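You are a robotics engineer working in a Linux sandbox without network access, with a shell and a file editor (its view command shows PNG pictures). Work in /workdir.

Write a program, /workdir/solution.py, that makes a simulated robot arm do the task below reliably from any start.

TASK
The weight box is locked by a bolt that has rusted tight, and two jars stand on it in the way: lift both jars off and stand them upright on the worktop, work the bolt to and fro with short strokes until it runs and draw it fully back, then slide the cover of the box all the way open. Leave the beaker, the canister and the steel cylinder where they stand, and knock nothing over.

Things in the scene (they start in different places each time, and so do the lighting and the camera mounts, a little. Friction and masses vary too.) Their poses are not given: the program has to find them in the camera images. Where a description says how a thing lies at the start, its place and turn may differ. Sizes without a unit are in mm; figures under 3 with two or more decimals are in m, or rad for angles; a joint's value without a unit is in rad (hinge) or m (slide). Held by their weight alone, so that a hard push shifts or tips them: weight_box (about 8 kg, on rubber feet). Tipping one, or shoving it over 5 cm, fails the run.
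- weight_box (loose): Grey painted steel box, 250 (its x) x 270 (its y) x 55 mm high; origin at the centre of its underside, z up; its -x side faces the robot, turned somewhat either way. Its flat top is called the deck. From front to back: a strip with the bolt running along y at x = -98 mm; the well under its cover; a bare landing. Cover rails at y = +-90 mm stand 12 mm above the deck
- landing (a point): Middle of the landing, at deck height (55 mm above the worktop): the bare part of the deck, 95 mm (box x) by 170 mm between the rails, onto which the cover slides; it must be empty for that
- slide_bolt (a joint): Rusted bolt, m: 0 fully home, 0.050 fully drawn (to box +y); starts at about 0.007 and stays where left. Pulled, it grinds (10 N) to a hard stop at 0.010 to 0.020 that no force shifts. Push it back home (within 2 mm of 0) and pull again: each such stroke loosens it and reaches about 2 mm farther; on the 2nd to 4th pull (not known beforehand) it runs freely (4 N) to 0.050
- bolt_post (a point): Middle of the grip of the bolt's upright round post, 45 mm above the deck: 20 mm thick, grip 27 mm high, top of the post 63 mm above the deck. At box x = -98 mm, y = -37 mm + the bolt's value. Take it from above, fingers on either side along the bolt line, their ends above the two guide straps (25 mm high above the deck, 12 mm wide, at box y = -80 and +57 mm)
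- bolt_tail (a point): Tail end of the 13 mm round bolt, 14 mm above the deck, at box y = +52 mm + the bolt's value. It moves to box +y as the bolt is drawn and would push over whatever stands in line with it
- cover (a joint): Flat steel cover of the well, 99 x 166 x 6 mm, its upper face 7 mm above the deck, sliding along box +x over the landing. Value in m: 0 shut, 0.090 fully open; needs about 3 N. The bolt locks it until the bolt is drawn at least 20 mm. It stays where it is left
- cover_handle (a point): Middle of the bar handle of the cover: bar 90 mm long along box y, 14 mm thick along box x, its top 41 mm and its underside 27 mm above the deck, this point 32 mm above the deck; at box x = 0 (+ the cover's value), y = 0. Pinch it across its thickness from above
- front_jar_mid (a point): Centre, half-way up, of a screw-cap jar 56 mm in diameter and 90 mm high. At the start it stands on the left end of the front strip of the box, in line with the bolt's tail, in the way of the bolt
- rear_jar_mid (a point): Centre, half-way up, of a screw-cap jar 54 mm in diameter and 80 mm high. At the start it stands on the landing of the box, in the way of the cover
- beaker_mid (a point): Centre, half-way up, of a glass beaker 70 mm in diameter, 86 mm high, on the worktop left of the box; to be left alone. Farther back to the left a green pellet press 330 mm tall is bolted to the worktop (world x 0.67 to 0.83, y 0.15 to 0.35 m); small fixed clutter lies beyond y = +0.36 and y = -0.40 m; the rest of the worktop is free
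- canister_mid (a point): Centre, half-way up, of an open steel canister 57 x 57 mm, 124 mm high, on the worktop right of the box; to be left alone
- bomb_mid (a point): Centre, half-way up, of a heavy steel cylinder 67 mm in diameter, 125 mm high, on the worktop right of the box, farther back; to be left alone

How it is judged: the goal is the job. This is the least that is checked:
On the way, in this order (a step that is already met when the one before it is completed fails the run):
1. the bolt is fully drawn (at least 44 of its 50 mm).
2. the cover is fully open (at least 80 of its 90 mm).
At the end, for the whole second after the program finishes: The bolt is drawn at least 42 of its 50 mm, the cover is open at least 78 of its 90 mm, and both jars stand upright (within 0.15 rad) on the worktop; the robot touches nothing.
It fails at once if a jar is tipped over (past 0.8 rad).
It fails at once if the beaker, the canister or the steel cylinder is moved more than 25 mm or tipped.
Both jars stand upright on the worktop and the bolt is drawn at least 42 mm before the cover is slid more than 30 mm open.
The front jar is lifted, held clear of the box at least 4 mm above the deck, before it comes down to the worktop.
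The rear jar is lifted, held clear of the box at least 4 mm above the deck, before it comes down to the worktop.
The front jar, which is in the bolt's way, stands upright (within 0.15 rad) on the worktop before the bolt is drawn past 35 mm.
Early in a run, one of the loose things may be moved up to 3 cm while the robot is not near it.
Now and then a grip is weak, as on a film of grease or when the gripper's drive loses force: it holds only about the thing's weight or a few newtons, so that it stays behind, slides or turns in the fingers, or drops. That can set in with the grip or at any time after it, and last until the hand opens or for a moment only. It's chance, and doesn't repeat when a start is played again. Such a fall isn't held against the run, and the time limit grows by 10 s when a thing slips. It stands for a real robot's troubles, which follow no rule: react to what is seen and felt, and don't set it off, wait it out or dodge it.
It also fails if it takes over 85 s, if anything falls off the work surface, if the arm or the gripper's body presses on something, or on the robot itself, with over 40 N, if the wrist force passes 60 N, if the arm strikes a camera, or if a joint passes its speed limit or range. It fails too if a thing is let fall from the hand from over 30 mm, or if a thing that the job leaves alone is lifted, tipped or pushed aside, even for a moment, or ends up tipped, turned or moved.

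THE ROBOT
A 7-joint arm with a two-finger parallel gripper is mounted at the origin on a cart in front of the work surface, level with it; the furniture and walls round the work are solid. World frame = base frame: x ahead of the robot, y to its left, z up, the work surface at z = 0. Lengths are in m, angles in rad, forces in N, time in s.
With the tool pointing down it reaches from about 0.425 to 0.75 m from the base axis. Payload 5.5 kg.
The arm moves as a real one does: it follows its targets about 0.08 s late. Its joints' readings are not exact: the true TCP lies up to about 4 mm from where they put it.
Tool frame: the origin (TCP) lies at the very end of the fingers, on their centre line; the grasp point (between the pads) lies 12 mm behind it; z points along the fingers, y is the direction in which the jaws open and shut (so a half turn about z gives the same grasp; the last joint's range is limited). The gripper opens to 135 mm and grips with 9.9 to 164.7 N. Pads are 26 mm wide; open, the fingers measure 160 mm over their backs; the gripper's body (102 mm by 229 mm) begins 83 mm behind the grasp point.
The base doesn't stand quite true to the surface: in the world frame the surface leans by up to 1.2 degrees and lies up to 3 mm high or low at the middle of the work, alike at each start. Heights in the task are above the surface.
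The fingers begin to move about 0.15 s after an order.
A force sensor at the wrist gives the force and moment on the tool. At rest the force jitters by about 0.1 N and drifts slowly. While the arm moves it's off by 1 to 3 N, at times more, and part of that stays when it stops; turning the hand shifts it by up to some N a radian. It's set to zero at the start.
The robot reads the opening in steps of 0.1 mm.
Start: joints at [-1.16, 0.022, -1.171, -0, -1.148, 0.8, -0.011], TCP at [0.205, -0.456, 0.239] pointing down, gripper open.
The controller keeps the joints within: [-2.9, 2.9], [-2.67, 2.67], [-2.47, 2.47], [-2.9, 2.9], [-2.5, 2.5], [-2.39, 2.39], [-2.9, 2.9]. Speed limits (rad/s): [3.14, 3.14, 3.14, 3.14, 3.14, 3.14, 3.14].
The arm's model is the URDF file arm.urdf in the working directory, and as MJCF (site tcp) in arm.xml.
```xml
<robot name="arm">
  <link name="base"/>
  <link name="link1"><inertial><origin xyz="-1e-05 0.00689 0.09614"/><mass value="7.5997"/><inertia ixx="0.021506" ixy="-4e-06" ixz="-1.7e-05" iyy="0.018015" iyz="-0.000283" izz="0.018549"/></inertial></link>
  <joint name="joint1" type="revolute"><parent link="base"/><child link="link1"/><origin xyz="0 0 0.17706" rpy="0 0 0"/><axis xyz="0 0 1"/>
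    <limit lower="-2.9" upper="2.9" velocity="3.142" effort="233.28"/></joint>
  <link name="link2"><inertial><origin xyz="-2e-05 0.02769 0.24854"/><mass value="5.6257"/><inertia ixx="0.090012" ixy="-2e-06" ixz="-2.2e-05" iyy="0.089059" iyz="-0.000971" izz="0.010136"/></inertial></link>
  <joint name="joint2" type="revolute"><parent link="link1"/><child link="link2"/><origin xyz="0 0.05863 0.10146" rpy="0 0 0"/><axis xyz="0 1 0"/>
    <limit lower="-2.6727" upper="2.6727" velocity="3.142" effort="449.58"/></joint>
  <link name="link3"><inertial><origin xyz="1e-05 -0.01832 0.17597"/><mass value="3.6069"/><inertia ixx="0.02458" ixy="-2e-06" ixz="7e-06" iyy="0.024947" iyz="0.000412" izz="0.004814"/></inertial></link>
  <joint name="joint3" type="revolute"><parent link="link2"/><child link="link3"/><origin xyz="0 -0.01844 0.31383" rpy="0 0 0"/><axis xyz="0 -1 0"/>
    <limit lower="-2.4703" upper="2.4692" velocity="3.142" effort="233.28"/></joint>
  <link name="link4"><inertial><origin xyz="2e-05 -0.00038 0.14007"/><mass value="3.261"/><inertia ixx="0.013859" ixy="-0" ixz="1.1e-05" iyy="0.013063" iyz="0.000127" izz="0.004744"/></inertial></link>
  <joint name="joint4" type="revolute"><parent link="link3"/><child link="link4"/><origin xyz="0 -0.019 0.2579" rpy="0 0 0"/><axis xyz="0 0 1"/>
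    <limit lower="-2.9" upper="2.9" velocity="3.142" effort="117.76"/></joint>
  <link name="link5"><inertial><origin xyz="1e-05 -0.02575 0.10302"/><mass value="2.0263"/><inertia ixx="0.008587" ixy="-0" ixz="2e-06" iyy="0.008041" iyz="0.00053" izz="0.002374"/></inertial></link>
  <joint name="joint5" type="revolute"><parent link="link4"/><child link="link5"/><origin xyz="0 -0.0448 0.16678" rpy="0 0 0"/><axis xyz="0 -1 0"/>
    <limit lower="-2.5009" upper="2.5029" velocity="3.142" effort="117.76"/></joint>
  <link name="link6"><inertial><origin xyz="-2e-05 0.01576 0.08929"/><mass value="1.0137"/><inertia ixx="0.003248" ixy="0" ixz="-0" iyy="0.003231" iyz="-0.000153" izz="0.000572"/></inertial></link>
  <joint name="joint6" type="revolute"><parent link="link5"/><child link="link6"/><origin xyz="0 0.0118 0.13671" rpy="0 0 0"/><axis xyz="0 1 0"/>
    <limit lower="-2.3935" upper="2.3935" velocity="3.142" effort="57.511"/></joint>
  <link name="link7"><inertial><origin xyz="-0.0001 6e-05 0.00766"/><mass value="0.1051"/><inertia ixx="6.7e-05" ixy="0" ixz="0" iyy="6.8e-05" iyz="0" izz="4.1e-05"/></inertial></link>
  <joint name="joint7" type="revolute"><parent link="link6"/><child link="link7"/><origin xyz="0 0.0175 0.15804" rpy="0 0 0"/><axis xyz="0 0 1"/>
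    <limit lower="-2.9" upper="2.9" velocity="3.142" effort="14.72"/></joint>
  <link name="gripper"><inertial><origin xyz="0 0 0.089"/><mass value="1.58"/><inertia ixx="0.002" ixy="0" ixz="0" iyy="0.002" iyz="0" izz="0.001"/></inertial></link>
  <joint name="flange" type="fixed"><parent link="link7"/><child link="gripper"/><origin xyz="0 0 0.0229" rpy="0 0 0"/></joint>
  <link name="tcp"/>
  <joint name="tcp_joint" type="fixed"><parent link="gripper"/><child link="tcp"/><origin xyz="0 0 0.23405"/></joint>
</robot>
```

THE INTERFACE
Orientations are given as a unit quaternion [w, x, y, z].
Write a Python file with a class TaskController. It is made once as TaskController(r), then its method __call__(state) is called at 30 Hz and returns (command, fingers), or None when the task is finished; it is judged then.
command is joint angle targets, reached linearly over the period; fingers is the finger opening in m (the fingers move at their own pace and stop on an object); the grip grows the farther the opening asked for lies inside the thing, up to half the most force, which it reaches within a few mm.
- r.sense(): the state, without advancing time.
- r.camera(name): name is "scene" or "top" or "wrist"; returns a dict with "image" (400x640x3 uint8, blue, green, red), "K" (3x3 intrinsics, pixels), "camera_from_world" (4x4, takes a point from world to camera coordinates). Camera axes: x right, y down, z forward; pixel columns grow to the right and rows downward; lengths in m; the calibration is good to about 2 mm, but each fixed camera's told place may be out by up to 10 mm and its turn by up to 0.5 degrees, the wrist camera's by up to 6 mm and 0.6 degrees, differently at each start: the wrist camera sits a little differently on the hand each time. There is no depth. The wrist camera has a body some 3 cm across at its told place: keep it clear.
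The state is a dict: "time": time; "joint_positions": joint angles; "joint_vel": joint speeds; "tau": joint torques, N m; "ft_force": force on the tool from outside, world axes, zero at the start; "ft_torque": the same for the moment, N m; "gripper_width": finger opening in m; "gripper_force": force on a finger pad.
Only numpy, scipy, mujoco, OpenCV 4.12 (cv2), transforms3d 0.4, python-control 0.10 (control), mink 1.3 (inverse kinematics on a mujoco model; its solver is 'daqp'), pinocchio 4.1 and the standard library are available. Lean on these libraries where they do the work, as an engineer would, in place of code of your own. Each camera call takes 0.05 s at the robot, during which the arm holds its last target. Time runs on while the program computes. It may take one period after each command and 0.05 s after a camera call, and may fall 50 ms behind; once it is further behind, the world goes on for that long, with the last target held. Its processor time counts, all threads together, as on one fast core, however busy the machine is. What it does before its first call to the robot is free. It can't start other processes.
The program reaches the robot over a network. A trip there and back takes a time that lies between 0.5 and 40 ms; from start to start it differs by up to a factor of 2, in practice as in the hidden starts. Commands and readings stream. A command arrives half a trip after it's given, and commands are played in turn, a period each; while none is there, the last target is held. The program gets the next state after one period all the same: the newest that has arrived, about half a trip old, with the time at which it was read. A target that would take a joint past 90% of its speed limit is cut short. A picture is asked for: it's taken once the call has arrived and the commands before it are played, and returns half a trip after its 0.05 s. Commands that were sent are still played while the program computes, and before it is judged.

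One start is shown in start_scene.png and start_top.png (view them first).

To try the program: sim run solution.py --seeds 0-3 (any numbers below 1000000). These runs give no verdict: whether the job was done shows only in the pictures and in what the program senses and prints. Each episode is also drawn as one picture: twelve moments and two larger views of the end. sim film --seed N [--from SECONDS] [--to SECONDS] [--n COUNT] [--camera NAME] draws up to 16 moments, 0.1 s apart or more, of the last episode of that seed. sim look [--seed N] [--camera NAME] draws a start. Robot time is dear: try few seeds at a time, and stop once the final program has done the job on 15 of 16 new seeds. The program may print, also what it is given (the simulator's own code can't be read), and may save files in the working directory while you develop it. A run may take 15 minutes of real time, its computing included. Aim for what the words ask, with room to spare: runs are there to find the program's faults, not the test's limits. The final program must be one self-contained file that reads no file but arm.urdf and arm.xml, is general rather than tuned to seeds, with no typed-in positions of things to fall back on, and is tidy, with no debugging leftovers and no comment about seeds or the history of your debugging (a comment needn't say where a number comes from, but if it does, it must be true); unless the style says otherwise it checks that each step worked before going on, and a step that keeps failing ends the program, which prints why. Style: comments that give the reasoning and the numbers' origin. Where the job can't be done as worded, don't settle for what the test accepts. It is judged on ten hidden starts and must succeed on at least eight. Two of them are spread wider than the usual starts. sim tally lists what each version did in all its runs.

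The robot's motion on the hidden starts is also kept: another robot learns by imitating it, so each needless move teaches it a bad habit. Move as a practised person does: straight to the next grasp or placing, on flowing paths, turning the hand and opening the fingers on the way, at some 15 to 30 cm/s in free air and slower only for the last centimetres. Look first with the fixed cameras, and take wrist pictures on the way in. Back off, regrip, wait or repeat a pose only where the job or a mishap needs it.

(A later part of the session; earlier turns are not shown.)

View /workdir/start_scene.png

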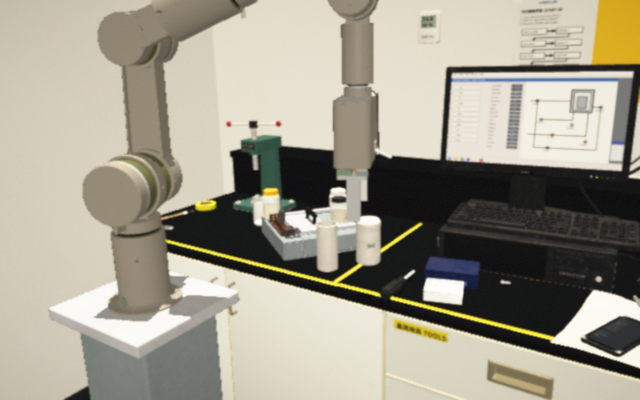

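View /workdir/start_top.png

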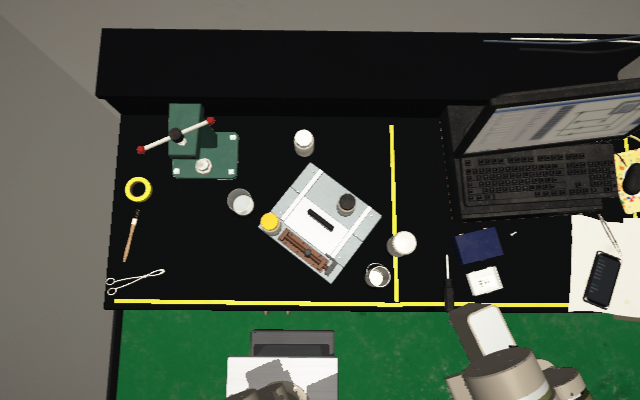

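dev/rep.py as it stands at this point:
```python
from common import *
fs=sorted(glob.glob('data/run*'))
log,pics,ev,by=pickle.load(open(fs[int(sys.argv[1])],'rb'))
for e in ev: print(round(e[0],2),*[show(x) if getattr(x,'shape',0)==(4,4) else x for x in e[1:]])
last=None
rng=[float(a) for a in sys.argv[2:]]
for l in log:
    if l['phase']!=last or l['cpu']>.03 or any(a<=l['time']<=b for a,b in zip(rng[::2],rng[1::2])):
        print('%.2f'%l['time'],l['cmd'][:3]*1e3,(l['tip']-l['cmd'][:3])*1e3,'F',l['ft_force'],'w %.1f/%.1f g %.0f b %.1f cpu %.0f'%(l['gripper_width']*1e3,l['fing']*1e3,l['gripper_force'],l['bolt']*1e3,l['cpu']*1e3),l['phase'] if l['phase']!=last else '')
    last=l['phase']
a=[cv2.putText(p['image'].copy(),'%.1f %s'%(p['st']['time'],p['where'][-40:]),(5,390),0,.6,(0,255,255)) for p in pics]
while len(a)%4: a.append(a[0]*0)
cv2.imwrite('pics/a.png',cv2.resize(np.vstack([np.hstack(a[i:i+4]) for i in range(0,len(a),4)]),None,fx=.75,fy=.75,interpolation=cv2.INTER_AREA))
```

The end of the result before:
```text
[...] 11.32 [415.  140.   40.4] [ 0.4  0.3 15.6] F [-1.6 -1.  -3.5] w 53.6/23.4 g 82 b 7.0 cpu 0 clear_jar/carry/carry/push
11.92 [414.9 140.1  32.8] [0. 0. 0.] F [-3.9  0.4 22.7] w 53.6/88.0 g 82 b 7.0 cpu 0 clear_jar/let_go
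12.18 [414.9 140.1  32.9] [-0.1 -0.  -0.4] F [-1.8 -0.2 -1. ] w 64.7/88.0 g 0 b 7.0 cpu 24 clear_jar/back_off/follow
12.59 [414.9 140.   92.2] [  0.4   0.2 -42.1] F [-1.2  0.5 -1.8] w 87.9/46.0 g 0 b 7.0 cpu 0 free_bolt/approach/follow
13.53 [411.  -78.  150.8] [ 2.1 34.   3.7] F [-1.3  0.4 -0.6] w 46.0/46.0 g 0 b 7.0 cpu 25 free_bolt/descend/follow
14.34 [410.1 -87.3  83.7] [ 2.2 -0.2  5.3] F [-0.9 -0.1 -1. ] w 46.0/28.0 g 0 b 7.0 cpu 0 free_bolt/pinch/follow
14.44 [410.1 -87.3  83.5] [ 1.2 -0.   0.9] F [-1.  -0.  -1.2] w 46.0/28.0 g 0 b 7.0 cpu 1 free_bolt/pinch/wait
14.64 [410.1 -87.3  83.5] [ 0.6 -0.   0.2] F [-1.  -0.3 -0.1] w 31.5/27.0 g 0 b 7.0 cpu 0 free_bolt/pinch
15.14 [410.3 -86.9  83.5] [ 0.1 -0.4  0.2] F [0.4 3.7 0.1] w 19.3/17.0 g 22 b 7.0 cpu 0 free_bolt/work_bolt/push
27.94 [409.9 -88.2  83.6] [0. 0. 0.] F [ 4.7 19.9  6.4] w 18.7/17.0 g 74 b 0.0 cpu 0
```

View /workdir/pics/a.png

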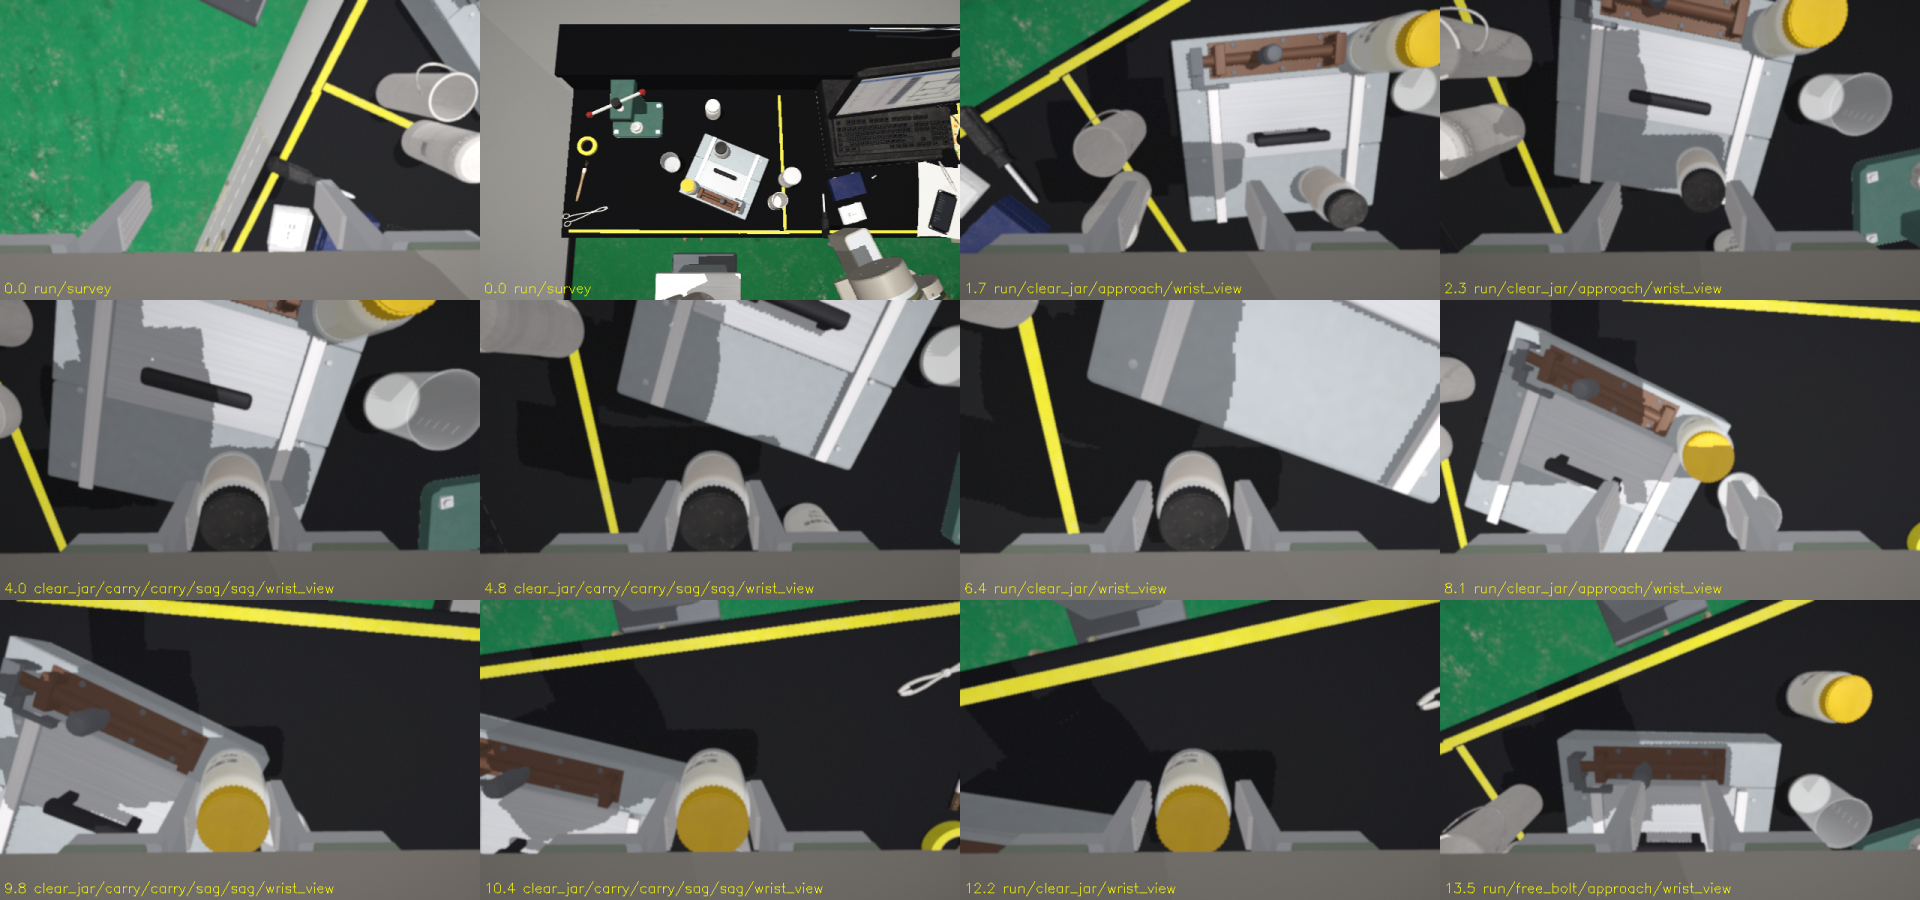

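```bash
cd /workdir; python dev/rep.py -1 3.2 4.2 5.8 6.5 14.6 19.2 | sed -n '14,260p' | cut -c1-130
```

```text
13.53 box True [511.7 -98.3  -5.8   0.3   0.9 -22.4]
0.00 [ 204.7 -455.8  237.9] [-0.1 -0.1  0. ] F [0. 0. 0.] w 135.2/86.0 g 0 b 7.0 cpu 155 clear_jar/approach/follow
2.27 [594.7 -88.2 171.2] [-24.4 -22.8   4.7] F [-0.4  0.6  0.4] w 86.0/86.0 g 0 b 7.0 cpu 40 clear_jar/descend/follow
3.22 [603.7 -81.4  84.4] [ 2.1 -0.6  8. ] F [-1.4 -0.9 -0.6] w 86.0/22.6 g 0 b 7.0 cpu 0 clear_jar/close_on/wait
3.25 [603.7 -81.4  84.2] [ 1.8 -0.5  5.6] F [-1.1 -0.5 -0.8] w 86.0/22.6 g 0 b 7.0 cpu 0 
3.28 [603.7 -81.4  84.2] [ 1.5 -0.5  3.8] F [-1.1 -0.4 -1. ] w 86.0/22.6 g 0 b 7.0 cpu 0 
3.32 [603.7 -81.4  84.2] [ 1.2 -0.4  2.6] F [-1.1 -0.8 -0.9] w 86.0/22.6 g 0 b 7.0 cpu 0 
3.35 [603.7 -81.4  84.2] [ 1.  -0.4  1.9] F [-1.4 -0.6 -0.5] w 86.0/22.6 g 0 b 7.0 cpu 0 
3.38 [603.7 -81.4  84.2] [ 0.9 -0.4  1.5] F [-1.4 -0.4 -0.5] w 86.0/22.6 g 0 b 7.0 cpu 1 
3.42 [603.7 -81.4  84.2] [ 0.8 -0.4  1.3] F [-1.5 -0.4 -0.1] w 84.5/22.6 g 0 b 7.0 cpu 0 clear_jar/close_on
3.45 [603.7 -81.4  84.2] [ 0.8 -0.4  1.1] F [-1.4 -0.3  0.1] w 80.4/22.6 g 0 b 7.0 cpu 0 
3.48 [603.7 -81.4  84.2] [ 0.7 -0.4  1. ] F [-1.4 -0.1  0. ] w 75.0/22.6 g 0 b 7.0 cpu 1 
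3.52 [603.7 -81.4  84.2] [ 0.6 -0.3  0.8] F [-1.4 -0.1 -0.1] w 68.9/22.6 g 0 b 7.0 cpu 0 
3.55 [603.7 -81.4  84.2] [ 0.5 -0.3  0.7] F [-1.4 -0.3 -0.1] w 62.5/22.6 g 0 b 7.0 cpu 0 
3.58 [603.7 -81.4  84.2] [ 0.4 -0.3  0.6] F [-1.4 -0.3  0. ] w 56.0/22.6 g 0 b 7.0 cpu 0 
3.62 [603.7 -81.4  84.2] [ 0.4 -0.3  0.6] F [-1.5 -0.8  1.5] w 52.3/22.6 g 82 b 7.0 cpu 2 
3.65 [603.7 -81.4  84.3] [ 0.4 -0.2  0.5] F [-1.6 -0.8  2.3] w 52.3/22.6 g 82 b 7.0 cpu 23 clear_jar/carry/carry/follow
3.68 [603.7 -81.4  84.7] [ 0.5 -0.1  0. ] F [-1.6 -0.9  2.7] w 52.3/22.6 g 82 b 7.0 cpu 0 
3.72 [603.7 -81.4  85.9] [ 0.5 -0.  -1.1] F [-1.6 -1.   2.8] w 52.3/22.6 g 82 b 7.0 cpu 0 
3.75 [603.7 -81.4  88. ] [ 0.5  0.  -3.2] F [-1.5 -1.   2.9] w 52.3/22.6 g 82 b 7.0 cpu 1 
3.78 [603.7 -81.4  91.3] [ 0.5  0.  -6.6] F [-1.5 -1.2  2.9] w 52.3/22.6 g 82 b 7.0 cpu 0 
3.82 [603.7 -81.4  95.9] [  0.5   0.1 -11.1] F [-1.4 -1.   2.9] w 52.3/22.6 g 82 b 7.0 cpu 1 
3.85 [603.7 -81.4 101.3] [  0.5   0.1 -16.5] F [-1.5 -1.1  2.9] w 52.3/22.6 g 82 b 7.0 cpu 0 
3.88 [603.7 -81.4 107.1] [  0.3   0.1 -22.3] F [ 2.6 -0.9 -1.1] w 52.3/22.6 g 82 b 7.0 cpu 0 
3.92 [603.7 -81.4 112.5] [ -1.5   0.4 -27. ] F [ 0.1 -0.5 -4.9] w 52.3/22.6 g 82 b 7.0 cpu 0 
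3.95 [603.7 -81.4 117. ] [ -4.1   0.8 -29.3] F [-2.2  0.3 -5.3] w 52.3/22.6 g 82 b 7.0 cpu 0 
3.98 [603.7 -81.4 120.3] [ -5.8   1.  -28.8] F [-3.4  0.1 -3.3] w 52.3/22.6 g 82 b 7.0 cpu 1 
4.02 [603.7 -81.4 122.5] [ -6.2   1.  -26.1] F [-2.5  0.6 -2. ] w 52.3/22.6 g 82 b 7.0 cpu 1 
4.05 [603.8 -81.5 123.6] [ -5.8   1.1 -22.1] F [-1.3 -0.3 -0.9] w 52.3/22.6 g 82 b 7.0 cpu 16 
4.17 [604.1 -82.  124.1] [-3.7  1.2 -9.7] F [-1.2 -0.9 -0.3] w 52.3/22.6 g 82 b 7.0 cpu 0 
4.20 [604.7 -83.2 124.2] [-3.9  2.4 -8.3] F [-0.7 -0.6 -1.1] w 52.3/22.6 g 82 b 7.0 cpu 1 
5.67 [ 670.  -205.    37.6] [ 2.7 -0.2 16.2] F [-0.7 -0.4 -2.2] w 52.3/22.6 g 82 b 7.0 cpu 0 clear_jar/carry/carry/push
5.81 [ 670.  -205.    35.2] [ 1.7 -0.1  5.8] F [-1.1 -0.4 -2.8] w 52.3/22.6 g 82 b 7.0 cpu 1 
5.84 [ 670.  -205.    34.6] [ 1.4 -0.1  4.9] F [-1.  -0.6 -2.7] w 52.3/22.6 g 82 b 7.0 cpu 0 
5.88 [ 670. -205.   34.] [ 1.2 -0.1  4.5] F [-1.1 -0.6 -1.8] w 52.3/22.6 g 82 b 7.0 cpu 0 
5.91 [ 670.  -205.    33.4] [ 1.2 -0.1  4.3] F [-1.1 -0.7 -1.7] w 52.3/22.6 g 82 b 7.0 cpu 0 
5.94 [ 670.  -205.    32.8] [ 1.1 -0.1  4.1] F [-0.9 -0.5 -1.7] w 52.3/22.6 g 82 b 7.0 cpu 0 
5.97 [ 670.  -205.    32.2] [ 1.  -0.1  4. ] F [-1.1 -0.7 -1.5] w 52.3/22.6 g 82 b 7.0 cpu 0 
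6.01 [ 670.  -205.    31.6] [ 0.9 -0.1  3.8] F [-1.2 -0.1 -1.6] w 52.3/22.6 g 82 b 7.0 cpu 2 
6.04 [ 670. -205.   31.] [ 0.8 -0.1  3.6] F [-1.1 -0.4 -1.6] w 52.3/22.6 g 82 b 7.0 cpu 1 
6.08 [ 670.  -205.    30.4] [ 0.6 -0.1  3.4] F [-1.3 -0.  -1.8] w 52.3/22.6 g 82 b 7.0 cpu 0 
6.11 [ 670.  -205.    29.8] [ 0.5 -0.1  3.3] F [-1.3 -0.2 -1.8] w 52.3/22.6 g 82 b 7.0 cpu 0 
6.14 [ 670.4 -205.    32.3] [0. 0. 0.] F [-3.4  1.6 22.8] w 52.3/86.0 g 82 b 7.0 cpu 1 clear_jar/let_go
6.17 [ 670.4 -205.    32.3] [ 0.2 -0.1 -0. ] F [-4.1  2.  14.3] w 52.3/86.0 g 82 b 7.0 cpu 0 
6.21 [ 670.4 -205.    32.3] [ 0.2 -0.1 -0. ] F [-4.1  1.1 14.8] w 52.3/86.0 g 82 b 7.0 cpu 0 
6.24 [ 670.4 -205.    32.3] [ 0.2 -0.1 -0. ] F [-4.   1.3 14.9] w 52.3/86.0 g 82 b 7.0 cpu 0 
6.28 [ 670.4 -205.    32.3] [ 0.2 -0.1 -0. ] F [-3.9  1.2 14.9] w 52.3/86.0 g 82 b 7.0 cpu 0 
6.31 [ 670.4 -205.    32.3] [ 0.2 -0.1 -0. ] F [-4.   1.2 14.8] w 52.3/86.0 g 82 b 7.0 cpu 0 
6.34 [ 670.4 -205.    32.3] [ 0.2 -0.1 -0.1] F [-0.5 -1.2  1.3] w 53.8/86.0 g 0 b 7.0 cpu 0 
6.38 [ 670.4 -205.    32.3] [ 0.2 -0.1 -0.3] F [-0.2 -0.5 -0.2] w 57.8/86.0 g 0 b 7.0 cpu 0 
6.41 [ 670.4 -205.    32.5] [ 0.1 -0.  -0.5] F [-1.4 -0.2 -0.4] w 63.3/86.0 g 0 b 7.0 cpu 25 clear_jar/back_off/follow
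6.82 [ 670.4 -204.9   92. ] [ -5.7   1.7 -46.5] F [-1.5 -0.7 -2.7] w 86.0/88.0 g 0 b 7.0 cpu 0 clear_jar/approach/follow
8.05 [468.9  28.7 170. ] [ 20.9 -27.7  -2. ] F [-1.9  0.2 -0.8] w 87.9/88.0 g 0 b 7.0 cpu 32 clear_jar/descend/follow
8.97 [463.5  37.5  90. ] [ 1.2 -0.2  7.8] F [-1.7 -1.4 -0.4] w 87.9/23.4 g 0 b 7.0 cpu 0 clear_jar/close_on/wait
9.17 [463.5  37.5  89.8] [ 0.5 -0.3  1.1] F [-1.3 -0.5 -0. ] w 86.6/23.4 g 0 b 7.0 cpu 0 clear_jar/close_on
9.40 [463.5  37.5  89.9] [0.2 0.2 0.3] F [-1.6 -0.2  4.8] w 53.6/23.4 g 82 b 7.0 cpu 23 clear_jar/carry/carry/follow
11.32 [415.  140.   40.4] [ 0.4  0.3 15.6] F [-1.6 -1.  -3.5] w 53.6/23.4 g 82 b 7.0 cpu 0 clear_jar/carry/carry/push
11.92 [414.9 140.1  32.8] [0. 0. 0.] F [-3.9  0.4 22.7] w 53.6/88.0 g 82 b 7.0 cpu 0 clear_jar/let_go
12.18 [414.9 140.1  32.9] [-0.1 -0.  -0.4] F [-1.8 -0.2 -1. ] w 64.7/88.0 g 0 b 7.0 cpu 24 clear_jar/back_off/follow
12.59 [414.9 140.   92.2] [  0.4   0.2 -42.1] F [-1.2  0.5 -1.8] w 87.9/46.0 g 0 b 7.0 cpu 0 free_bolt/approach/follow
13.53 [411.  -78.  150.8] [ 2.1 34.   3.7] F [-1.3  0.4 -0.6] w 46.0/46.0 g 0 b 7.0 cpu 25 free_bolt/descend/follow
14.34 [410.1 -87.3  83.7] [ 2.2 -0.2  5.3] F [-0.9 -0.1 -1. ] w 46.0/28.0 g 0 b 7.0 cpu 0 free_bolt/pinch/follow
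14.44 [410.1 -87.3  83.5] [ 1.2 -0.   0.9] F [-1.  -0.  -1.2] w 46.0/28.0 g 0 b 7.0 cpu 1 free_bolt/pinch/wait
14.61 [410.1 -87.3  83.5] [ 0.7 -0.   0.2] F [-0.9 -0.3  0.1] w 35.1/28.0 g 0 b 7.0 cpu 0 
14.64 [410.1 -87.3  83.5] [ 0.6 -0.   0.2] F [-1.  -0.3 -0.1] w 31.5/27.0 g 0 b 7.0 cpu 0 free_bolt/pinch
14.68 [410.1 -87.3  83.5] [ 0.6 -0.   0.2] F [-0.9 -0.1 -0.1] w 29.8/26.0 g 0 b 7.0 cpu 1 
14.71 [410.1 -87.3  83.5] [ 0.5 -0.   0.2] F [-0.9 -0.2 -0. ] w 28.9/25.0 g 0 b 7.0 cpu 1 
14.74 [410.1 -87.3  83.5] [ 0.5 -0.   0.2] F [-1.  -0.2 -0.1] w 28.4/24.0 g 0 b 7.0 cpu 0 
14.78 [410.1 -87.3  83.5] [ 0.4 -0.   0.2] F [-0.9 -0.1 -0. ] w 28.2/23.0 g 0 b 7.0 cpu 0 
14.81 [410.1 -87.3  83.5] [ 0.4 -0.   0.2] F [-0.8 -0.1  0. ] w 28.0/22.0 g 0 b 7.0 cpu 0 
14.84 [410.1 -87.3  83.5] [ 0.3 -0.   0.2] F [-1.  -0.2 -0.1] w 27.7/21.0 g 0 b 7.0 cpu 0 
14.88 [410.1 -87.3  83.5] [ 0.3 -0.   0.2] F [-0.9 -0.2 -0.1] w 26.9/20.0 g 0 b 7.0 cpu 0 
14.91 [410.1 -87.3  83.5] [ 0.3 -0.   0.2] F [-1.  -0.2 -0.1] w 26.1/19.0 g 0 b 7.0 cpu 0 
14.94 [410.1 -87.3  83.5] [ 0.3 -0.   0.2] F [-1.  -0.3 -0.1] w 25.1/18.0 g 0 b 7.0 cpu 0 
14.97 [410.1 -87.3  83.5] [ 0.2 -0.   0.2] F [-0.9 -0.1 -0.1] w 24.1/17.0 g 0 b 7.0 cpu 0 
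15.01 [410.1 -87.3  83.5] [ 0.2 -0.   0.2] F [-1.  -0.2 -0. ] w 23.1/17.0 g 0 b 7.0 cpu 0 
15.04 [410.1 -87.3  83.5] [0.2 0.  0.2] F [-0.4  1.5 -0.2] w 22.1/17.0 g 1 b 7.0 cpu 0 
15.07 [410.1 -87.3  83.5] [ 0.2 -0.   0.2] F [0.2 3.  0.1] w 21.2/17.0 g 2 b 7.0 cpu 0 
15.11 [410.1 -87.3  83.5] [ 0.2 -0.   0.2] F [0.6 4.1 0.2] w 20.2/17.0 g 2 b 7.0 cpu 0 
15.14 [410.3 -86.9  83.5] [ 0.1 -0.4  0.2] F [0.4 3.7 0.1] w 19.3/17.0 g 22 b 7.0 cpu 0 free_bolt/work_bolt/push
15.18 [410.4 -86.5  83.5] [-0.1 -0.8  0.2] F [0.4 3.4 0. ] w 18.8/17.0 g 60 b 7.0 cpu 0 
15.21 [410.6 -86.2  83.5] [-0.2 -1.2  0.2] F [ 0.4  3.4 -0.1] w 18.7/17.0 g 71 b 7.0 cpu 0 
15.24 [410.7 -85.8  83.5] [-0.4 -1.5  0.2] F [ 0.5  3.5 -0.1] w 18.7/17.0 g 73 b 7.0 cpu 0 
15.28 [410.9 -85.4  83.5] [-0.5 -1.9  0.2] F [ 0.5  3.4 -0.1] w 18.7/17.0 g 73 b 7.0 cpu 2 
15.31 [411.  -85.   83.5] [-0.7 -2.3  0.2] F [ 0.5  3.5 -0.1] w 18.7/17.0 g 73 b 7.0 cpu 0 
15.34 [411.2 -84.7  83.4] [-0.8 -2.6  0.2] F [0.  3.5 1.6] w 18.7/17.0 g 73 b 7.0 cpu 0 
15.38 [411.3 -84.3  83.5] [-1. -3.  0.] F [ 0.   1.9 10.8] w 18.7/17.0 g 73 b 7.0 cpu 0 
15.41 [411.5 -83.9  83.6] [-1.2 -3.3 -0.1] F [-1.6 -4.  14.8] w 18.7/17.0 g 73 b 7.0 cpu 0 
15.44 [411.6 -83.6  83.8] [-1.3 -3.5 -0.3] F [-1.1 -4.5 16.5] w 18.7/17.0 g 73 b 7.0 cpu 0 
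15.47 [411.8 -83.2  83.9] [-1.4 -3.7 -0.4] F [-0.3 -4.8 17.4] w 18.7/17.0 g 73 b 7.0 cpu 2 
15.51 [411.9 -82.8  84. ] [-1.4 -3.8 -0.6] F [ 0.8 -5.3 18. ] w 18.7/17.0 g 73 b 7.0 cpu 1 
15.54 [412.1 -82.5  84.2] [-1.5 -3.8 -0.8] F [ 2.1 -6.  18.2] w 18.7/17.0 g 73 b 7.0 cpu 1 
15.57 [412.3 -82.1  84.3] [-1.6 -3.9 -0.9] F [ 3.5 -6.7 18.6] w 18.7/17.0 g 73 b 7.0 cpu 0 
15.61 [412.5 -81.7  84.5] [-1.7 -3.9 -1.1] F [ 5.2 -7.  18.7] w 18.7/17.0 g 73 b 7.0 cpu 0 
15.64 [412.7 -81.4  84.6] [-1.8 -4.  -1.3] F [ 6.9 -7.6 19.1] w 18.7/17.0 g 73 b 7.0 cpu 0 
15.68 [412.9 -81.   84.8] [-1.9 -4.  -1.4] F [ 8.4 -8.1 20. ] w 18.7/17.0 g 73 b 7.0 cpu 0 
15.71 [413.2 -80.6  85. ] [-2.  -4.  -1.6] F [ 9.9 -8.5 21.8] w 18.7/17.0 g 73 b 7.0 cpu 0 
15.74 [413.4 -80.3  85.2] [-2.1 -4.  -1.9] F [11.5 -9.2 23.3] w 18.7/17.0 g 73 b 7.0 cpu 0 
15.78 [413.7 -79.9  85.4] [-2.2 -4.  -2. ] F [ 8.2 -7.8 20.5] w 18.7/17.0 g 73 b 7.0 cpu 0 
15.81 [413.9 -79.6  85.5] [-2.2 -4.  -2.2] F [ 7.6 -7.9 20.1] w 18.7/17.0 g 73 b 7.0 cpu 1 
15.84 [414.1 -79.2  85.7] [-2.3 -4.  -2.3] F [ 6.8 -7.4 18.9] w 18.7/17.0 g 73 b 7.0 cpu 0 
15.88 [414.3 -78.8  85.8] [-2.3 -4.  -2.5] F [ 5.9 -7.2 18.2] w 18.7/17.0 g 73 b 7.0 cpu 0 
15.91 [414.5 -78.5  86. ] [-2.3 -4.  -2.6] F [ 5.2 -6.6 17.3] w 18.7/17.0 g 73 b 7.0 cpu 0 
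15.94 [414.7 -78.1  86.1] [-2.4 -4.  -2.7] F [ 4.6 -6.4 16.6] w 18.7/17.0 g 73 b 7.0 cpu 0 
15.97 [414.9 -77.7  86.2] [-2.4 -3.9 -2.8] F [ 3.9 -6.3 16.1] w 18.7/17.0 g 73 b 7.0 cpu 0 
16.01 [415.1 -77.4  86.3] [-2.4 -4.  -2.9] F [  1.8 -10.3  16.2] w 18.7/17.0 g 73 b 7.0 cpu 1 
16.04 [415.2 -77.   86.5] [-2.5 -4.2 -3.1] F [  0.4 -13.   15.8] w 18.7/17.0 g 73 b 7.0 cpu 1 
16.07 [415.4 -76.6  86.6] [-2.7 -4.6 -3.2] F [ -1.  -12.4  15.9] w 18.7/17.0 g 73 b 7.0 cpu 1 
16.11 [415.6 -76.3  86.7] [-2.8 -4.9 -3.3] F [ -2.6 -13.4  15.9] w 18.7/17.0 g 73 b 7.0 cpu 0 
16.14 [415.7 -75.9  86.8] [-2.9 -5.2 -3.4] F [ -3.9 -14.4  15.7] w 18.7/17.0 g 73 b 7.0 cpu 0 
16.18 [415.9 -75.5  86.9] [-2.9 -5.4 -3.5] F [ -3.7 -12.1  14.7] w 18.7/17.0 g 73 b 7.0 cpu 0 
16.21 [416.  -75.1  87. ] [-2.9 -5.4 -3.6] F [ -2.8 -11.5  13.1] w 18.7/17.0 g 73 b 7.0 cpu 0 
16.24 [416.2 -74.8  87.1] [-2.9 -5.4 -3.7] F [ -2.3 -11.4  11.9] w 18.7/17.0 g 73 b 7.0 cpu 0 
16.27 [416.3 -74.4  87.2] [-2.9 -5.3 -3.7] F [ -1.9 -11.6  10.5] w 18.7/17.0 g 73 b 7.0 cpu 0 
16.31 [416.5 -74.   87.2] [-2.9 -5.3 -3.8] F [ -1.6 -11.9   9.4] w 18.7/17.0 g 73 b 7.0 cpu 0 
16.34 [416.7 -73.7  87.3] [-2.9 -5.3 -3.8] F [ -1.1 -12.1   8.3] w 18.7/17.0 g 73 b 7.0 cpu 0 
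16.38 [416.8 -73.3  87.3] [-3.  -5.3 -3.8] F [ -1.3 -12.2   7.5] w 18.7/17.0 g 73 b 7.0 cpu 0 
16.41 [417.  -72.9  87.3] [-3.  -5.4 -3.9] F [ -0.9 -12.2   6.3] w 18.7/17.0 g 73 b 7.0 cpu 0 
16.44 [417.2 -72.6  87.4] [-3.  -5.4 -3.9] F [ -2.1 -17.1   6.5] w 18.7/17.0 g 73 b 7.0 cpu 0 
16.48 [417.3 -72.2  87.4] [-3.2 -5.7 -3.9] F [ -2.3 -19.2   6. ] w 18.7/17.0 g 73 b 7.0 cpu 0 
16.51 [417.5 -71.8  87.4] [-3.4 -6.1 -3.9] F [ -2.3 -18.9   5.9] w 18.7/17.0 g 73 b 7.0 cpu 0 
16.54 [417.7 -71.4  87.4] [-3.5 -6.4 -3.9] F [ -2.9 -20.6   5.8] w 18.7/17.0 g 73 b 7.0 cpu 1 
16.57 [414.  -78.3  83.6] [ 0.2  0.5 -0. ] F [ -3.4 -22.3   5.8] w 18.7/17.0 g 73 b 17.3 cpu 0 
16.61 [413.6 -79.3  83.6] [ 0.6  1.6 -0.1] F [ -3.8 -23.6   5.7] w 18.7/17.0 g 73 b 17.3 cpu 1 
16.64 [413.1 -80.6  83.6] [ 1.1  2.8 -0.1] F [ -3.  -19.5   6.1] w 18.7/17.0 g 73 b 17.3 cpu 0 
16.68 [412.6 -81.8  83.8] [ 1.3  3.3 -0.4] F [ 2.9  8.5 14.5] w 18.7/17.0 g 73 b 17.3 cpu 0 
16.71 [412.1 -83.   84.1] [ 1.2  2.9 -0.8] F [-2.9  5.9 30.1] w 18.7/17.0 g 73 b 17.3 cpu 0 
16.74 [411.5 -84.3  84.4] [ 1.3  2.8 -1.2] F [-7.6  7.9 36.2] w 18.7/17.0 g 73 b 17.3 cpu 1 
16.77 [411.  -85.5  84.8] [ 1.3  2.9 -1.6] F [-6.5  7.4 37.6] w 18.7/17.0 g 73 b 17.3 cpu 0 
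16.81 [410.4 -86.7  85.2] [ 1.4  3.1 -2. ] F [-5.6  7.3 39.2] w 18.7/17.0 g 73 b 17.3 cpu 0 
16.84 [409.9 -88.   85.6] [ 1.5  3.2 -2.4] F [-5.3  7.4 40.8] w 18.7/17.0 g 73 b 17.3 cpu 1 
16.88 [409.4 -89.2  85.9] [ 1.5  3.3 -2.7] F [-5.1  6.9 35.2] w 18.7/17.0 g 73 b 17.3 cpu 0 
16.91 [408.8 -90.4  86.2] [ 1.6  3.4 -2.8] F [-4.2  6.4 25.6] w 18.7/17.0 g 73 b 17.3 cpu 0 
16.94 [408.5 -91.1  86.4] [ 1.5  3.2 -3. ] F [ 1.2 17.5 19.4] w 18.7/17.0 g 74 b 17.3 cpu 0 
16.98 [410.1 -87.7  83.6] [-0.2 -0.5 -0.1] F [ 3.5 21.6 16.2] w 18.7/17.0 g 74 b 0.0 cpu 0 
17.01 [410.6 -86.7  83.7] [-0.7 -1.6 -0.2] F [ 5.6 23.  13.2] w 18.7/17.0 g 74 b 0.0 cpu 0 
17.04 [411.1 -85.4  83.8] [-1.2 -2.9 -0.4] F [ 6.1 19.5 18.9] w 18.7/17.0 g 73 b 0.0 cpu 0 
17.07 [411.6 -84.2  84.1] [-1.7 -4.  -0.8] F [ 1.8 15.5 32.7] w 18.7/17.0 g 73 b 0.0 cpu 0 
17.11 [412.1 -83.   84.4] [-2.1 -5.  -1.1] F [-2.   4.7 34.9] w 18.7/17.0 g 73 b 0.0 cpu 1 
17.14 [412.6 -81.7  84.7] [-2.5 -5.8 -1.4] F [-2.7 -4.3 34.2] w 18.7/17.0 g 73 b 0.0 cpu 0 
17.18 [413.1 -80.5  84.9] [-2.7 -6.3 -1.7] F [ 0.3 -5.1 31.9] w 18.7/17.0 g 73 b 0.0 cpu 0 
17.21 [413.6 -79.3  85.2] [-3.  -6.7 -1.9] F [ 4.2 -6.7 29. ] w 18.7/17.0 g 73 b 0.0 cpu 1 
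17.24 [414.  -78.5  85.4] [-2.9 -6.4 -2.1] F [ 4.1 -6.9 28.7] w 18.7/17.0 g 73 b 0.0 cpu 0 
17.27 [414.2 -78.2  85.6] [-2.7 -5.7 -2.4] F [ 7.6 -8.2 26.1] w 18.7/17.0 g 73 b 0.0 cpu 1 
17.31 [414.4 -77.8  85.9] [-2.5 -5.  -2.6] F [ 6.3 -7.4 24.5] w 18.7/17.0 g 73 b 0.0 cpu 0 
17.34 [414.6 -77.4  86. ] [-2.3 -4.4 -2.8] F [ 6.1 -7.  23. ] w 18.7/17.0 g 73 b 0.0 cpu 0 
17.38 [414.8 -77.1  86.2] [-2.2 -4.1 -2.9] F [ 6.1 -7.2 21.9] w 18.7/17.0 g 73 b 0.0 cpu 1 
17.41 [415.  -76.7  86.4] [-2.1 -4.  -3.1] F [ 5.9 -7.2 21.1] w 18.7/17.0 g 73 b 0.0 cpu 0 
17.44 [415.2 -76.3  86.6] [-2.2 -3.9 -3.3] F [ 5.6 -7.4 20.5] w 18.7/17.0 g 73 b 0.0 cpu 0 
17.48 [415.4 -76.   86.7] [-2.2 -3.9 -3.4] F [ 5.6 -7.1 19.9] w 18.7/17.0 g 73 b 0.0 cpu 0 
17.51 [415.6 -75.6  86.9] [-2.2 -3.9 -3.5] F [ 4.6 -7.1 16. ] w 18.7/17.0 g 73 b 0.0 cpu 0 
17.54 [415.8 -75.2  86.9] [-2.3 -3.9 -3.5] F [ 4.9 -7.  11.3] w 18.7/17.0 g 73 b 0.0 cpu 0 
17.57 [416.  -74.9  87. ] [-2.3 -3.9 -3.6] F [ 4.5 -6.9  8.1] w 18.7/17.0 g 73 b 0.0 cpu 1 
17.61 [416.2 -74.5  87. ] [-2.3 -4.  -3.6] F [ 3.7 -8.6  6.4] w 18.7/17.0 g 73 b 0.0 cpu 0 
17.64 [416.4 -74.1  87. ] [-2.4 -4.1 -3.5] F [  2.5 -13.1   5. ] w 18.7/17.0 g 73 b 0.0 cpu 0 
17.68 [416.6 -73.7  87. ] [-2.6 -4.4 -3.5] F [  1.6 -13.3   3.6] w 18.7/17.0 g 73 b 0.0 cpu 2 
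17.71 [416.8 -73.4  87. ] [-2.8 -4.7 -3.5] F [  0.8 -13.7   3. ] w 18.7/17.0 g 73 b 0.0 cpu 0 
17.74 [417.  -73.   87.1] [-2.9 -5.1 -3.6] F [ -1.1 -14.9   7.8] w 18.7/17.0 g 73 b 0.0 cpu 0 
17.77 [417.1 -72.6  87.1] [-3.  -5.4 -3.7] F [ -2.8 -15.9   9.3] w 18.7/17.0 g 73 b 0.0 cpu 0 
17.81 [417.3 -72.3  87.2] [-3.1 -5.7 -3.7] F [ -4.4 -17.1  10.7] w 18.7/17.0 g 73 b 0.0 cpu 0 
17.84 [417.4 -71.9  87.2] [-3.3 -6.  -3.8] F [ -3.5 -18.6   9.8] w 18.7/17.0 g 73 b 0.0 cpu 1 
17.88 [417.6 -71.5  87.3] [-3.5 -6.3 -3.8] F [ -3.1 -20.3   8. ] w 18.7/17.0 g 73 b 0.0 cpu 0 
17.91 [414.  -78.3  83.5] [ 0.2  0.5 -0.1] F [ -3.3 -21.8   7.4] w 18.7/17.0 g 73 b 11.2 cpu 1 
17.94 [413.6 -79.4  83.6] [ 0.6  1.6 -0.1] F [ -3.4 -23.3   6.9] w 18.7/17.0 g 73 b 11.2 cpu 0 
17.98 [413.1 -80.6  83.7] [ 1.1  2.8 -0.2] F [ -3.8 -19.2   7.5] w 18.7/17.0 g 73 b 11.2 cpu 0 
18.01 [412.6 -81.8  83.8] [ 1.4  3.3 -0.4] F [ 2.   8.9 14.2] w 18.7/17.0 g 73 b 11.2 cpu 0 
18.04 [412.1 -83.1  84.1] [ 1.3  3.  -0.9] F [-3.5  5.8 30.6] w 18.7/17.0 g 73 b 11.2 cpu 0 
18.07 [411.5 -84.3  84.5] [ 1.4  2.9 -1.3] F [-8.6  8.5 36.6] w 18.7/17.0 g 73 b 11.2 cpu 0 
18.11 [410.9 -85.5  84.8] [ 1.4  3.  -1.7] F [-7.7  7.9 37.9] w 18.7/17.0 g 73 b 11.2 cpu 1 
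18.14 [410.6 -86.2  85.2] [ 1.3  2.6 -2. ] F [-7.3  7.5 39.5] w 18.7/17.0 g 73 b 11.2 cpu 0 
18.18 [410.4 -86.6  85.6] [ 1.   1.9 -2.4] F [-6.9  7.5 40.7] w 18.7/17.0 g 73 b 11.2 cpu 0 
18.21 [410.2 -86.9  85.9] [ 0.7  1.1 -2.7] F [-7.1  6.8 35.1] w 18.7/17.0 g 73 b 11.2 cpu 0 
18.24 [410.  -87.3  86.2] [ 0.5  0.5 -2.9] F [-6.1  5.7 27.3] w 18.7/17.0 g 73 b 11.2 cpu 2 
18.27 [409.8 -87.7  86.4] [ 0.4  0.2 -3. ] F [-4.5  7.3 22.3] w 18.7/17.0 g 73 b 11.2 cpu 1 
18.31 [409.6 -88.1  86.5] [ 0.5  0.3 -3.1] F [-2.1 13.3 17.9] w 18.7/17.0 g 73 b 11.2 cpu 0 
18.34 [409.5 -88.4  86.7] [ 0.6  0.5 -3.2] F [-1.4 13.5 14.6] w 18.7/17.0 g 73 b 11.2 cpu 0 
18.38 [409.3 -88.8  86.8] [ 0.8  0.9 -3.2] F [-0.7 13.8 11.8] w 18.7/17.0 g 73 b 11.2 cpu 0 
18.41 [409.1 -89.2  86.9] [ 0.9  1.2 -3.3] F [ 0.6 14.9 11.1] w 18.7/17.0 g 73 b 11.2 cpu 0 
18.44 [409.  -89.5  86.9] [ 1.   1.5 -3.4] F [ 2.1 16.3 11. ] w 18.7/17.0 g 73 b 11.2 cpu 0 
18.48 [408.8 -89.9  87. ] [ 1.2  1.8 -3.5] F [ 3.3 17.4  9.5] w 18.7/17.0 g 73 b 11.2 cpu 1 
18.51 [408.7 -90.3  87.1] [ 1.3  2.2 -3.5] F [ 4.1 18.7  8.3] w 18.7/17.0 g 73 b 11.2 cpu 0 
18.54 [410.2 -87.7  83.6] [-0.2 -0.5 -0. ] F [ 5.  19.9  7.2] w 18.7/17.0 g 74 b 0.0 cpu 0 
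18.57 [410.6 -86.6  83.6] [-0.7 -1.6 -0. ] F [ 5.7 21.2  6.2] w 18.7/17.0 g 74 b 0.0 cpu 0 
18.61 [411.1 -85.4  83.7] [-1.2 -2.8 -0.2] F [ 6.1 18.2 12.3] w 18.7/17.0 g 73 b 0.0 cpu 1 
18.64 [411.6 -84.2  83.9] [-1.7 -4.  -0.6] F [ 5.4 16.6 27.4] w 18.7/17.0 g 73 b 0.0 cpu 0 
18.68 [412.1 -82.9  84.2] [-2.2 -5.1 -0.9] F [-0.3  5.9 31.8] w 18.7/17.0 g 73 b 0.0 cpu 0 
18.71 [412.6 -81.7  84.4] [-2.5 -5.9 -1.1] F [-1.7 -4.  31.7] w 18.7/17.0 g 73 b 0.0 cpu 0 
18.74 [413.1 -80.5  84.7] [-2.8 -6.5 -1.4] F [ 0.8 -5.5 29.9] w 18.7/17.0 g 73 b 0.0 cpu 0 
18.77 [413.7 -79.2  84.9] [-3.1 -6.9 -1.6] F [ 4.7 -6.8 27.4] w 18.7/17.0 g 73 b 0.0 cpu 0 
18.81 [414.  -78.5  85.1] [-3.  -6.6 -1.8] F [ 5.  -6.2 26.6] w 18.7/17.0 g 73 b 0.0 cpu 0 
18.84 [414.2 -78.1  85.3] [-2.8 -6.  -2. ] F [ 6.3 -7.4 24. ] w 18.7/17.0 g 73 b 0.0 cpu 0 
18.88 [414.4 -77.8  85.5] [-2.5 -5.3 -2.2] F [ 5.3 -6.4 22.7] w 18.7/17.0 g 73 b 0.0 cpu 0 
18.91 [414.6 -77.4  85.7] [-2.3 -4.7 -2.4] F [ 5.6 -6.6 21.4] w 18.7/17.0 g 73 b 0.0 cpu 0 
18.94 [414.8 -77.   85.9] [-2.2 -4.4 -2.6] F [ 5.4 -6.5 20.4] w 18.7/17.0 g 73 b 0.0 cpu 0 
18.98 [415.  -76.7  86. ] [-2.2 -4.2 -2.7] F [ 4.8 -6.8 19.4] w 18.7/17.0 g 73 b 0.0 cpu 0 
19.01 [415.2 -76.3  86.2] [-2.2 -4.2 -2.9] F [ 4.7 -7.  18.7] w 18.7/17.0 g 73 b 0.0 cpu 0 
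19.04 [415.4 -75.9  86.3] [-2.2 -4.2 -3. ] F [ 4.6 -6.9 18.4] w 18.7/17.0 g 73 b 0.0 cpu 0 
19.07 [415.6 -75.6  86.5] [-2.3 -4.2 -3.1] F [ 4.4 -6.9 17.6] w 18.7/17.0 g 73 b 0.0 cpu 0 
19.11 [415.8 -75.2  86.6] [-2.3 -4.2 -3.3] F [ 4.3 -6.7 17.3] w 18.7/17.0 g 73 b 0.0 cpu 0 
19.14 [416.  -74.8  86.7] [-2.3 -4.2 -3.4] F [ 4.1 -6.7 16.5] w 18.7/17.0 g 73 b 0.0 cpu 2 
19.18 [416.2 -74.4  86.8] [-2.3 -4.2 -3.4] F [ 3.4 -6.2 10.1] w 18.7/17.0 g 73 b 0.0 cpu 0 
27.94 [409.9 -88.2  83.6] [0. 0. 0.] F [ 4.7 19.9  6.4] w 18.7/17.0 g 74 b 0.0 cpu 0
```

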